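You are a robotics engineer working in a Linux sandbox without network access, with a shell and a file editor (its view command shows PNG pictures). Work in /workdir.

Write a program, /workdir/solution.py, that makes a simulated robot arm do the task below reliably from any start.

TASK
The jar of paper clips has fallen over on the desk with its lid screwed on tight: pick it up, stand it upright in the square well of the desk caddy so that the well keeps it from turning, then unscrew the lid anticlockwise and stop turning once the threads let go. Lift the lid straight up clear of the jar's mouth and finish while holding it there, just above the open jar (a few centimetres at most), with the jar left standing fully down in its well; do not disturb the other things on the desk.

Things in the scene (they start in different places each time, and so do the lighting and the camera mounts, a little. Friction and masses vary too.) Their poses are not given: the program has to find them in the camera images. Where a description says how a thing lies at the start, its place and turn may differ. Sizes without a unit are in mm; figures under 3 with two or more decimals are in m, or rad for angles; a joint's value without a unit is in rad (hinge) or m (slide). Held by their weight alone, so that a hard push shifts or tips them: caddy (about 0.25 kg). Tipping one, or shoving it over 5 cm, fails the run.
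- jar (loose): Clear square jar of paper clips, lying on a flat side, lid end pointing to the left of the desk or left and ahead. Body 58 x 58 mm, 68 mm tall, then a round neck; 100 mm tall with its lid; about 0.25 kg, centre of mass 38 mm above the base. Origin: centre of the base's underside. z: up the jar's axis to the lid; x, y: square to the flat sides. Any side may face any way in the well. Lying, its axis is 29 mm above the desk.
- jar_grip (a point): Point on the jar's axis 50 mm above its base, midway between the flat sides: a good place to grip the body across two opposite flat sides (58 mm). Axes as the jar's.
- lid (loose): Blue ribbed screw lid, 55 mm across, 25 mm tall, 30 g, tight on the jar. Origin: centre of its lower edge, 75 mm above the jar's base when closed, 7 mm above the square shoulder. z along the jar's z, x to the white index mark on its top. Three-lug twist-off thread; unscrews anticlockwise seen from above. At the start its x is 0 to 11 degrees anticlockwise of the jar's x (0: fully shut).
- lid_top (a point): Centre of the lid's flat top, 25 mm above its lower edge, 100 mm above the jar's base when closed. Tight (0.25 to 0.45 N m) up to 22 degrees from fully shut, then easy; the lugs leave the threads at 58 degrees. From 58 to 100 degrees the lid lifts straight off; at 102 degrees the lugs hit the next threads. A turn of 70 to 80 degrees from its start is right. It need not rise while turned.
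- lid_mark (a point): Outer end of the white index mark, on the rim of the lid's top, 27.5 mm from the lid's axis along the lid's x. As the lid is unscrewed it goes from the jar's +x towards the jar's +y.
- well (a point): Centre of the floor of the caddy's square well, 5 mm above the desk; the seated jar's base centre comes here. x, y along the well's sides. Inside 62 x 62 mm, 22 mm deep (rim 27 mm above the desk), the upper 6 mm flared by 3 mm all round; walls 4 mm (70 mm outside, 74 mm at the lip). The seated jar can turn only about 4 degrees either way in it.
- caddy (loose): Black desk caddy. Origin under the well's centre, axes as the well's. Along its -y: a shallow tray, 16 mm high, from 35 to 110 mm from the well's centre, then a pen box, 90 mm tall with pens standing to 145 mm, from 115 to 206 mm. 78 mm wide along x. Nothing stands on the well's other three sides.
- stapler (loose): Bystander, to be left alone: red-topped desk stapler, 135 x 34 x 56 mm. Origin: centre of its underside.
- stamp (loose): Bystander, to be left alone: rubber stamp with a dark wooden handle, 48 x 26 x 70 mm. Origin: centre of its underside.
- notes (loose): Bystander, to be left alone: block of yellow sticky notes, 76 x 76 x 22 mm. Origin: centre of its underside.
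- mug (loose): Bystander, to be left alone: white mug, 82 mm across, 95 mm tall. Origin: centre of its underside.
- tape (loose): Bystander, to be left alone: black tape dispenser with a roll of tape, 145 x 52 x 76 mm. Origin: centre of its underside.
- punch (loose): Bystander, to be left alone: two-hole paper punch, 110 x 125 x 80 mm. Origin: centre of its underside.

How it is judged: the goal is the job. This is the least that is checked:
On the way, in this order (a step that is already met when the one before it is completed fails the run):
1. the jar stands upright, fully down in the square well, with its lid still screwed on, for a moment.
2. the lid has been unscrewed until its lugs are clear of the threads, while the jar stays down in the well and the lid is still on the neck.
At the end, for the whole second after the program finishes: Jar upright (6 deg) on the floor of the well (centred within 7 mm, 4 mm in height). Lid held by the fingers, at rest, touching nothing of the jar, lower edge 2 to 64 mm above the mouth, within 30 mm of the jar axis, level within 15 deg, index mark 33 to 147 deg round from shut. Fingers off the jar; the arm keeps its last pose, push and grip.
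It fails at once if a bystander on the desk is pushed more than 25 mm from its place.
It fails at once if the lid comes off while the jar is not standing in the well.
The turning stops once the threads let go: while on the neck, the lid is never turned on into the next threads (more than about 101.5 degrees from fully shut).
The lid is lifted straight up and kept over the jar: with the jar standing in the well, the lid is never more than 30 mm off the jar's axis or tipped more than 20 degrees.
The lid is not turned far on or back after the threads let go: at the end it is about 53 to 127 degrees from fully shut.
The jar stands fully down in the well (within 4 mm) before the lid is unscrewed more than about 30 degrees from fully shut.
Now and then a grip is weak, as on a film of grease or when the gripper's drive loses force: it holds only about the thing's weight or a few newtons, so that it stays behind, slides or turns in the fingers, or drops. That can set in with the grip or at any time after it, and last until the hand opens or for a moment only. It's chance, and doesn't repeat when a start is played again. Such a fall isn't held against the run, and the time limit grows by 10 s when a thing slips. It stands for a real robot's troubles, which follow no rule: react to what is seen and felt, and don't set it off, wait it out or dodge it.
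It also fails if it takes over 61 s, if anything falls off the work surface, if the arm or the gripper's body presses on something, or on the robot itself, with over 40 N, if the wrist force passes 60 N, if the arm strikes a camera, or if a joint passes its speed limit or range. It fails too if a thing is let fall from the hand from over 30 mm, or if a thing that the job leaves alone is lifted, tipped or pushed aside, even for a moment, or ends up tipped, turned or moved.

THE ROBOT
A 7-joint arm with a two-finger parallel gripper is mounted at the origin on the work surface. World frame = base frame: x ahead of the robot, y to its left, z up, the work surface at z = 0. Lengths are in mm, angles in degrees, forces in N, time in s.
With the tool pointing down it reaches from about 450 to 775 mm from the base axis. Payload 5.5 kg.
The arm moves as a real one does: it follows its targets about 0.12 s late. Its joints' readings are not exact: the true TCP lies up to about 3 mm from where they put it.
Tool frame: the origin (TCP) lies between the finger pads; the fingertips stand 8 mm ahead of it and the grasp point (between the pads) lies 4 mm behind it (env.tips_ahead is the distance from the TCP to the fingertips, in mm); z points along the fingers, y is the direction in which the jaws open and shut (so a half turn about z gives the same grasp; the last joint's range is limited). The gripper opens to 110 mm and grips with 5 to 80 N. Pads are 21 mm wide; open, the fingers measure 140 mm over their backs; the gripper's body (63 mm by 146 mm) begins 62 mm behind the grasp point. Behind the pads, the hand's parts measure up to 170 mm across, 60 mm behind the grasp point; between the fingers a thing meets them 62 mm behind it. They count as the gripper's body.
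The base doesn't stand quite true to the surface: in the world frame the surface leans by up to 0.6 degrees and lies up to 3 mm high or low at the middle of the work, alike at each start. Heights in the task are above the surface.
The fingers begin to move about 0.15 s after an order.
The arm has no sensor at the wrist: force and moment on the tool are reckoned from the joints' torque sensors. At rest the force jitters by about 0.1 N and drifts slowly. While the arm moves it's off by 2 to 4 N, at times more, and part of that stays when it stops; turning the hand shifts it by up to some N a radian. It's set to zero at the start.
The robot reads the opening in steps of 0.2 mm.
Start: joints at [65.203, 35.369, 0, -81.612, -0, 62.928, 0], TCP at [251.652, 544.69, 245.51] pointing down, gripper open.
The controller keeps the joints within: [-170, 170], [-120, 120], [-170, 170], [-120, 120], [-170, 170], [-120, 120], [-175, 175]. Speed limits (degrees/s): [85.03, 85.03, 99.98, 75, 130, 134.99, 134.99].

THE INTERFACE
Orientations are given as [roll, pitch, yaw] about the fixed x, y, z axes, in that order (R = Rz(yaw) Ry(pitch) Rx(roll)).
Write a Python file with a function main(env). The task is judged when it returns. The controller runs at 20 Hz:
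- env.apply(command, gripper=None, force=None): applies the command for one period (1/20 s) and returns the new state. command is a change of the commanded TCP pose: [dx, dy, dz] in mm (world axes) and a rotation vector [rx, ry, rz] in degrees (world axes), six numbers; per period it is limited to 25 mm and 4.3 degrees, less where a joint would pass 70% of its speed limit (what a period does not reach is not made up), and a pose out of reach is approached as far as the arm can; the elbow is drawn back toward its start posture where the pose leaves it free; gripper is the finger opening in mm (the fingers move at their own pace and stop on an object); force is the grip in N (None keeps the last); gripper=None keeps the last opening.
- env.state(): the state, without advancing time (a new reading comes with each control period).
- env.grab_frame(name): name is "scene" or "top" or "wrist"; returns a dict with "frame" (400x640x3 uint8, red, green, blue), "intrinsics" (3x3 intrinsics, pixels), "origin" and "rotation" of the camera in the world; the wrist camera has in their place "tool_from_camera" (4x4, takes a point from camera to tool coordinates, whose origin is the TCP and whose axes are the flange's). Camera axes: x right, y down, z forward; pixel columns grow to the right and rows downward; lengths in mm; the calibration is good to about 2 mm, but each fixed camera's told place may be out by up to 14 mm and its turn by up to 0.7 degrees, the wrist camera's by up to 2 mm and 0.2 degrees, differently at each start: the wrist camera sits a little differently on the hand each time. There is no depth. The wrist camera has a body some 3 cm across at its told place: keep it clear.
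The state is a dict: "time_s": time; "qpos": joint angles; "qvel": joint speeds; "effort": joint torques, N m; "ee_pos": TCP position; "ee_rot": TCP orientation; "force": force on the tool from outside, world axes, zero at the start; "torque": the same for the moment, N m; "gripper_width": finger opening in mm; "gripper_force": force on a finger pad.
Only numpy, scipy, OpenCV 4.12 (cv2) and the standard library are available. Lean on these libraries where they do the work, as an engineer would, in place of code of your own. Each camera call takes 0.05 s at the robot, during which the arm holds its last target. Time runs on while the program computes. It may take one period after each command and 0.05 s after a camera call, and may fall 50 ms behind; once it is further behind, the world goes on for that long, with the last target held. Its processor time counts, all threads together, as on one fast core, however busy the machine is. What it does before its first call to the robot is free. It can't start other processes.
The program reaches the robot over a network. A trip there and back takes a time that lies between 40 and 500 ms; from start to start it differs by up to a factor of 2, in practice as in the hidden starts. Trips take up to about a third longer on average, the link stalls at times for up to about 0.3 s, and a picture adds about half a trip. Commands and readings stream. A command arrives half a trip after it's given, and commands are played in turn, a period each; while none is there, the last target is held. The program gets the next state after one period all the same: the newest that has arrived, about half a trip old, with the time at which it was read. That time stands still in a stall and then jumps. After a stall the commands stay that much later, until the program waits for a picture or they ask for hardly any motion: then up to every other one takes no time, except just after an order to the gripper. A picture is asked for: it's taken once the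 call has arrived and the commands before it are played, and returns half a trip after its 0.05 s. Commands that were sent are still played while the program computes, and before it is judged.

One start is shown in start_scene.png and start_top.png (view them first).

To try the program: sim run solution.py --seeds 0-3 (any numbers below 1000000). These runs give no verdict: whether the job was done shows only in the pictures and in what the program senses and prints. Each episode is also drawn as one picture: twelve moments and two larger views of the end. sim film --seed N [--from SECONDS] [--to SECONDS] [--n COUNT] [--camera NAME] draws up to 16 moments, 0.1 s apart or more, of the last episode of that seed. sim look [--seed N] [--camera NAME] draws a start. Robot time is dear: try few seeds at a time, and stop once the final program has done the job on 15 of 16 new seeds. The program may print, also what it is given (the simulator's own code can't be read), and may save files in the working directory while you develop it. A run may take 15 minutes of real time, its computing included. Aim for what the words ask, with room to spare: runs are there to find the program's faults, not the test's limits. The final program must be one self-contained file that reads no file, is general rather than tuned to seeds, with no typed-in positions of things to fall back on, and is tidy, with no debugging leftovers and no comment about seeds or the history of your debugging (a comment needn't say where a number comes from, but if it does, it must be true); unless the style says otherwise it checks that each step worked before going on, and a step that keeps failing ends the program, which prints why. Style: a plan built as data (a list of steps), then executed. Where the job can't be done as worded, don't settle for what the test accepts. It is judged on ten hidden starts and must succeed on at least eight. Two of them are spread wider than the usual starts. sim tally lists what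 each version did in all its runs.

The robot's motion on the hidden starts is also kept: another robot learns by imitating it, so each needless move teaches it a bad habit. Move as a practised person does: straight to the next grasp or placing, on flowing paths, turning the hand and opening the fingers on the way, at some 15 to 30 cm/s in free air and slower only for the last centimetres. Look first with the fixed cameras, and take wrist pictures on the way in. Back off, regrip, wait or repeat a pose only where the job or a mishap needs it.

View /workdir/start_scene.png

View /workdir/start_top.png

```bash
cd /workdir; ls -la; sim --help; sim run --help; sim look --help; sim film --help; nproc; python3 -V
```

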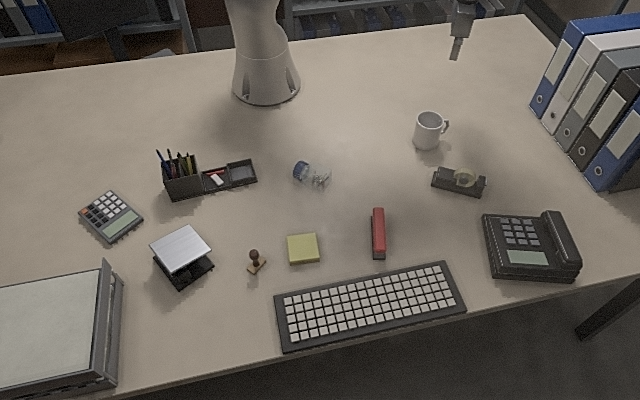

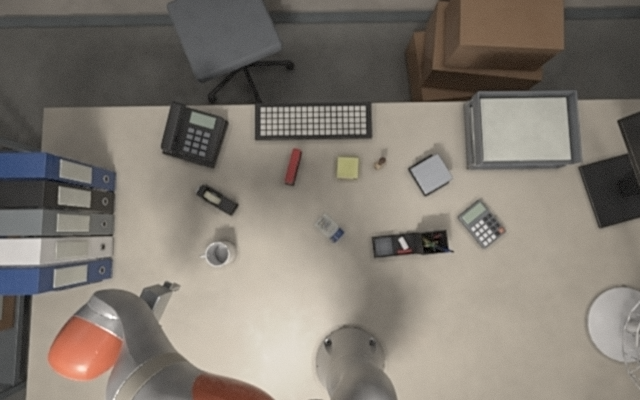

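```text
total 712
drwxr-xr-x  3 agent agent   4096 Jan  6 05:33 .
drwxr-xr-x 23 root  root    4096 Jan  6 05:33 ..
drwxr-xr-x  2 agent agent   4096 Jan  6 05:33 pics
-rw-r--r--  1 agent agent 386048 Jan  1  1970 start_scene.png
-rw-r--r--  1 agent agent 327346 Jan  1  1970 start_top.png
usage: sim [-h] {run,look,film,tally} ...

positional arguments:
  {run,look,film,tally}

options:
  -h, --help            show this help message and exit
usage: sim run [-h] [--seeds SEEDS] [--film] program

positional arguments:
  program

options:
  -h, --help     show this help message and exit
  --seeds SEEDS
  --film
usage: sim look [-h] [--seed SEED] [--camera CAMERA]

options:
  -h, --help       show this help message and exit
  --seed SEED
  --camera CAMERA
usage: sim film [-h] [--seed SEED] [--from START] [--to STOP] [--n N]
                [--camera CAMERA]

options:
  -h, --help       show this help message and exit
  --seed SEED
  --from START
  --to STOP
  --n N
  --camera CAMERA
4
Python 3.13.15
```

```bash
cd /workdir; mkdir -p dev data; cat > dev/cap.py <<'E'
import numpy as np, pickle, time, os, cv2
def main(env):
    s=env.state(); print(s); print(env.tips_ahead, [a for a in dir(env) if not a.startswith('_')])
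    d={}
    for n in ('scene','top','wrist'):
        f=env.grab_frame(n); d[n]=f
        print(n,{k:np.round(v,3).tolist() for k,v in f.items() if k!='frame'}, env.state()['time_s'])
    k=len([x for x in os.listdir('data') if x.startswith('start')])
    pickle.dump(d,open(f'data/start{k}.pkl','wb'))
E
sim run dev/cap.py --seeds 0-0; ls data pics; sim look --seed 1; sim look --seed 1 --camera wrist
```

```text
seed 0: ran (1.67 s)
  peaks (forces smoothed over 0.04 s; joint_speed as a share of its limit): {'wrist_N': 0.02, 'joint_speed': 0.0}
  printed:
    {'time_s': 0.0, 'qpos': array([ 6.52023042e+01,  3.53685300e+01,  5.64708261e-04, -8.16119770e+01,
           -6.18316011e-06,  6.29272273e+01,  5.58091615e-04]), 'qvel': array([-0.03715095, -0.0159519 , -0.03210642,  0.00337079,  0.03525128,
            0.08786098,  0.01100336]), 'effort': array([-5.06740200e-01, -6.01024239e+01, -7.37162225e-01,  2.47302250e+01,
           -6.65917707e-01,  2.44366949e-03,  2.32874842e-02]), 'ee_pos': array([251.65196278, 544.69526607, 245.51267692]), 'ee_rot': array([ 1.79999678e+02,  9.22656769e-02, -1.14797791e+02]), 'force': array([0., 0., 0.]), 'torque': array([-0.00292537, -0.00189223, -0.00440021]), 'gripper_force': 0.0, 'gripper_width': 110.594}
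    8.0 ['Unreachable', 'apply', 'grab_frame', 'state', 'tips_ahead']
    scene {'intrinsics': [[433.731, 0.0, 329.233], [0.0, 433.731, 190.64], [0.0, 0.0, 1.0]], 'origin': [1262.258, -80.936, 996.853], 'rotation': [-141.667, -0.374, 76.309]} 0.1
    top {'intrinsics': [[333.247, 0.0, 323.267], [0.0, 333.247, 201.964], [0.0, 0.0, 1.0]], 'origin': [481.906, 84.033, 1206.467], 'rotation': [-175.467, -0.087, -90.746]} 0.2083
    wrist {'intrinsics': [[443.414, 0.0, 323.762], [0.0, 443.414, 207.3], [0.0, 0.0, 1.0]], 'tool_from_camera': [[0.001, 0.95, 0.314, -81.642], [-1.0, 0.001, 0.001, 5.603], [0.001, -0.314, 0.95, -130.288], [0.0, 0.0, 0.0, 1.0]]} 0.35
1 run
data:
start0.pkl

pics:
picture: /workdir/pics/look_1.png
picture: /workdir/pics/look_2.png
```

View /workdir/pics/look_1.png

View /workdir/pics/look_2.png

```bash
cd /workdir; sed -i 's/print(s); print(env.tips.*/pass/' dev/cap.py; sim run dev/cap.py --seeds 1-11 | cut -c1-250; ls data pics; python3 -c "import matplotlib, PIL"
```

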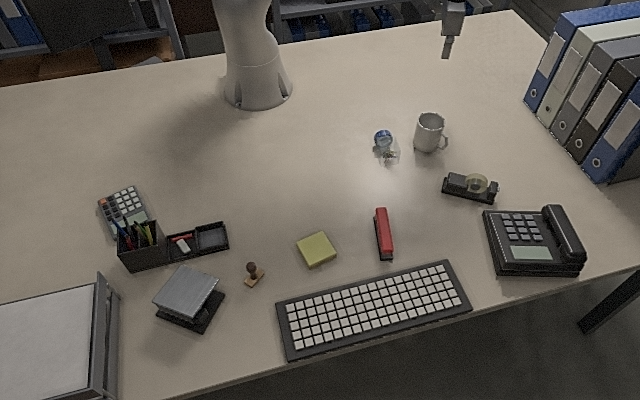

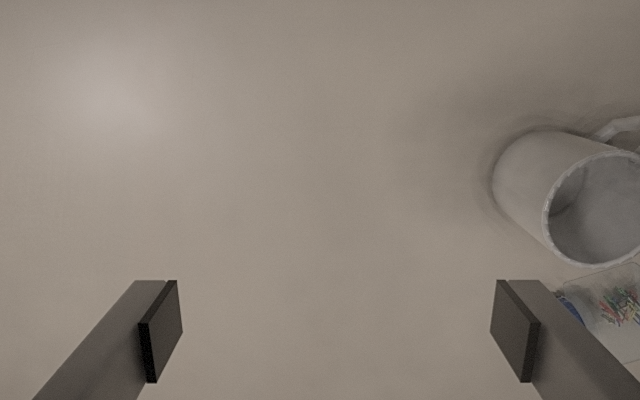

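```text
seed 1: ran (1.72 s)
  peaks (forces smoothed over 0.04 s; joint_speed as a share of its limit): {'wrist_N': 0.02, 'joint_speed': 0.0}
  printed:
    scene {'intrinsics': [[433.731, 0.0, 329.233], [0.0, 433.731, 190.64], [0.0, 0.0, 1.0]], 'origin': [1268.107, -100.012, 950.763], 'rotation': [-140.662, -0.476, 74.418]} 0.1
    top {'intrinsics': [[333.247, 0.0, 323.267], [0.0, 333.247, 201.964], [0.0, 0.0, 1.0]], 'origin': [454.636, 97.625, 1221.416], 'rotation': [-174.883, 0.449, -91.14]} 0.2417
    wrist {'intrinsics': [[443.414, 0.0, 323.762], [0.0, 443.414, 207.3], [0.0, 0.0, 1.0]], 'tool_from_camera': [[0.001, 0.95, 0.314, -81.642], [-1.0, 0.001, 0.001, 5.601], [0.001, -0.314, 0.95, -130.288], [0.0, 0.0, 0.0, 1.0]]} 0.3917
seed 2: ran (1.86 s)
  peaks (forces smoothed over 0.04 s; joint_speed as a share of its limit): {'wrist_N': 0.02, 'joint_speed': 0.0}
  printed:
    scene {'intrinsics': [[433.731, 0.0, 329.233], [0.0, 433.731, 190.64], [0.0, 0.0, 1.0]], 'origin': [1278.807, -68.333, 974.545], 'rotation': [-141.644, 0.511, 76.801]} 0.2167
    top {'intrinsics': [[333.247, 0.0, 323.267], [0.0, 333.247, 201.964], [0.0, 0.0, 1.0]], 'origin': [473.203, 110.754, 1235.501], 'rotation': [-174.964, -1.368, -89.227]} 0.3583
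    wrist {'intrinsics': [[443.414, 0.0, 323.762], [0.0, 443.414, 207.3], [0.0, 0.0, 1.0]], 'tool_from_camera': [[0.001, 0.95, 0.314, -81.642], [-1.0, 0.001, 0.001, 5.6], [0.001, -0.314, 0.95, -130.288], [0.0, 0.0, 0.0, 1.0]]} 0.5167
seed 3: ran (1.65 s)
  peaks (forces smoothed over 0.04 s; joint_speed as a share of its limit): {'wrist_N': 0.02, 'joint_speed': 0.0}
  printed:
    scene {'intrinsics': [[433.731, 0.0, 329.233], [0.0, 433.731, 190.64], [0.0, 0.0, 1.0]], 'origin': [1280.65, -81.967, 976.382], 'rotation': [-141.818, 0.498, 76.434]} 0.1
    top {'intrinsics': [[333.247, 0.0, 323.267], [0.0, 333.247, 201.964], [0.0, 0.0, 1.0]], 'origin': [485.295, 94.454, 1234.616], 'rotation': [-176.881, 0.253, -88.645]} 0.225
    wrist {'intrinsics': [[443.414, 0.0, 323.762], [0.0, 443.414, 207.3], [0.0, 0.0, 1.0]], 'tool_from_camera': [[0.001, 0.95, 0.314, -81.642], [-1.0, 0.001, 0.001, 5.602], [0.001, -0.314, 0.95, -130.288], [0.0, 0.0, 0.0, 1.0]]} 0.325
seed 4: ran (1.65 s)
  peaks (forces smoothed over 0.04 s; joint_speed as a share of its limit): {'wrist_N': 0.02, 'joint_speed': 0.0}
  printed:
    scene {'intrinsics': [[433.731, 0.0, 329.233], [0.0, 433.731, 190.64], [0.0, 0.0, 1.0]], 'origin': [1277.424, -59.309, 982.901], 'rotation': [-140.125, 0.561, 76.376]} 0.1
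    top {'intrinsics': [[333.247, 0.0, 323.267], [0.0, 333.247, 201.964], [0.0, 0.0, 1.0]], 'origin': [457.332, 83.36, 1221.284], 'rotation': [-174.712, 0.921, -89.623]} 0.225
    wrist {'intrinsics': [[443.414, 0.0, 323.762], [0.0, 443.414, 207.3], [0.0, 0.0, 1.0]], 'tool_from_camera': [[0.001, 0.95, 0.314, -81.642], [-1.0, 0.001, 0.001, 5.601], [0.001, -0.314, 0.95, -130.288], [0.0, 0.0, 0.0, 1.0]]} 0.3167
seed 5: ran (1.82 s)
  peaks (forces smoothed over 0.04 s; joint_speed as a share of its limit): {'wrist_N': 0.02, 'joint_speed': 0.0}
  printed:
    scene {'intrinsics': [[433.731, 0.0, 329.233], [0.0, 433.731, 190.64], [0.0, 0.0, 1.0]], 'origin': [1272.253, -88.084, 979.31], 'rotation': [-141.6, -0.381, 76.755]} 0.0917
    top {'intrinsics': [[333.247, 0.0, 323.267], [0.0, 333.247, 201.964], [0.0, 0.0, 1.0]], 'origin': [468.654, 106.857, 1211.208], 'rotation': [-175.623, -1.006, -91.227]} 0.375
    wrist {'intrinsics': [[443.414, 0.0, 323.762], [0.0, 443.414, 207.3], [0.0, 0.0, 1.0]], 'tool_from_camera': [[0.001, 0.95, 0.314, -81.642], [-1.0, 0.001, 0.001, 5.601], [0.001, -0.314, 0.95, -130.288], [0.0, 0.0, 0.0, 1.0]]} 0.5
seed 6: ran (1.72 s)
  peaks (forces smoothed over 0.04 s; joint_speed as a share of its limit): {'wrist_N': 0.02, 'joint_speed': 0.0}
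  printed:
    scene {'intrinsics': [[433.731, 0.0, 329.233], [0.0, 433.731, 190.64], [0.0, 0.0, 1.0]], 'origin': [1265.727, -79.997, 988.227], 'rotation': [-141.795, -0.13, 75.509]} 0.1083
    top {'intrinsics': [[333.247, 0.0, 323.267], [0.0, 333.247, 201.964], [0.0, 0.0, 1.0]], 'origin': [492.354, 82.856, 1219.13], 'rotation': [-176.21, -0.38, -89.089]} 0.2667
    wrist {'intrinsics': [[443.414, 0.0, 323.762], [0.0, 443.414, 207.3], [0.0, 0.0, 1.0]], 'tool_from_camera': [[0.001, 0.95, 0.314, -81.641], [-1.0, 0.001, 0.001, 5.601], [0.001, -0.314, 0.95, -130.288], [0.0, 0.0, 0.0, 1.0]]} 0.3917
seed 7: ran (1.66 s)
  peaks (forces smoothed over 0.04 s; joint_speed as a share of its limit): {'wrist_N': 0.02, 'joint_speed': 0.0}
  printed:
    scene {'intrinsics': [[433.731, 0.0, 329.233], [0.0, 433.731, 190.64], [0.0, 0.0, 1.0]], 'origin': [1253.978, -91.511, 952.856], 'rotation': [-141.15, 1.028, 74.22]} 0.0917
    top {'intrinsics': [[333.247, 0.0, 323.267], [0.0, 333.247, 201.964], [0.0, 0.0, 1.0]], 'origin': [449.299, 83.97, 1207.549], 'rotation': [-174.298, 0.792, -88.088]} 0.2167
    wrist {'intrinsics': [[443.414, 0.0, 323.762], [0.0, 443.414, 207.3], [0.0, 0.0, 1.0]], 'tool_from_camera': [[0.001, 0.95, 0.314, -81.641], [-1.0, 0.001, 0.001, 5.599], [0.001, -0.314, 0.95, -130.289], [0.0, 0.0, 0.0, 1.0]]} 0.3417
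seed 8: ran (1.76 s)
  peaks (forces smoothed over 0.04 s; joint_speed as a share of its limit): {'wrist_N': 0.02, 'joint_speed': 0.0}
  printed:
    scene {'intrinsics': [[433.731, 0.0, 329.233], [0.0, 433.731, 190.64], [0.0, 0.0, 1.0]], 'origin': [1299.772, -76.932, 951.807], 'rotation': [-139.637, 0.981, 77.024]} 0.125
    top {'intrinsics': [[333.247, 0.0, 323.267], [0.0, 333.247, 201.964], [0.0, 0.0, 1.0]], 'origin': [490.587, 99.661, 1223.682], 'rotation': [-176.339, -1.557, -88.822]} 0.275
    wrist {'intrinsics': [[443.414, 0.0, 323.762], [0.0, 443.414, 207.3], [0.0, 0.0, 1.0]], 'tool_from_camera': [[0.001, 0.95, 0.314, -81.642], [-1.0, 0.001, 0.001, 5.6], [0.001, -0.314, 0.95, -130.288], [0.0, 0.0, 0.0, 1.0]]} 0.4333
seed 9: ran (1.74 s)
  peaks (forces smoothed over 0.04 s; joint_speed as a share of its limit): {'wrist_N': 0.02, 'joint_speed': 0.0}
  printed:
    scene {'intrinsics': [[433.731, 0.0, 329.233], [0.0, 433.731, 190.64], [0.0, 0.0, 1.0]], 'origin': [1264.635, -69.563, 965.754], 'rotation': [-141.086, -0.505, 76.179]} 0.1167
    top {'intrinsics': [[333.247, 0.0, 323.267], [0.0, 333.247, 201.964], [0.0, 0.0, 1.0]], 'origin': [474.296, 98.783, 1229.878], 'rotation': [-174.732, -0.181, -91.732]} 0.2667
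    wrist {'intrinsics': [[443.414, 0.0, 323.762], [0.0, 443.414, 207.3], [0.0, 0.0, 1.0]], 'tool_from_camera': [[0.001, 0.95, 0.314, -81.644], [-1.0, 0.001, 0.001, 5.6], [0.001, -0.314, 0.95, -130.287], [0.0, 0.0, 0.0, 1.0]]} 0.4
seed 10: ran (1.72 s)
  peaks (forces smoothed over 0.04 s; joint_speed as a share of its limit): {'wrist_N': 0.02, 'joint_speed': 0.0}
  printed:
    scene {'intrinsics': [[433.731, 0.0, 329.233], [0.0, 433.731, 190.64], [0.0, 0.0, 1.0]], 'origin': [1265.149, -68.776, 978.806], 'rotation': [-142.787, -0.295, 75.464]} 0.1167
    top {'intrinsics': [[333.247, 0.0, 323.267], [0.0, 333.247, 201.964], [0.0, 0.0, 1.0]], 'origin': [496.306, 80.524, 1232.963], 'rotation': [-177.7, -0.092, -88.717]} 0.2583
    wrist {'intrinsics': [[443.414, 0.0, 323.762], [0.0, 443.414, 207.3], [0.0, 0.0, 1.0]], 'tool_from_camera': [[0.001, 0.95, 0.314, -81.642], [-1.0, 0.001, 0.001, 5.602], [0.001, -0.314, 0.95, -130.288], [0.0, 0.0, 0.0, 1.0]]} 0.3917
seed 11: ran (1.67 s)
  peaks (forces smoothed over 0.04 s; joint_speed as a share of its limit): {'wrist_N': 0.02, 'joint_speed': 0.0}
  printed:
    scene {'intrinsics': [[433.731, 0.0, 329.233], [0.0, 433.731, 190.64], [0.0, 0.0, 1.0]], 'origin': [1255.351, -62.375, 975.85], 'rotation': [-141.418, 0.247, 77.97]} 0.1
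    top {'intrinsics': [[333.247, 0.0, 323.267], [0.0, 333.247, 201.964], [0.0, 0.0, 1.0]], 'origin': [461.51, 86.709, 1235.185], 'rotation': [-175.429, 0.783, -90.255]} 0.2167
    wrist {'intrinsics': [[443.414, 0.0, 323.762], [0.0, 443.414, 207.3], [0.0, 0.0, 1.0]], 'tool_from_camera': [[0.001, 0.95, 0.314, -81.642], [-1.0, 0.001, 0.001, 5.599], [0.001, -0.314, 0.95, -130.288], [0.0, 0.0, 0.0, 1.0]]} 0.3417
11 run
data:
start0.pkl
start1.pkl
start10.pkl
start11.pkl
start2.pkl
start3.pkl
start4.pkl
start5.pkl
start6.pkl
start7.pkl
start8.pkl
start9.pkl

pics:
look_1.png
look_2.png
Traceback (most recent call last):
  File "<string>", line 1, in <module>
    import matplotlib, PIL
ModuleNotFoundError: No module named 'matplotlib'
```

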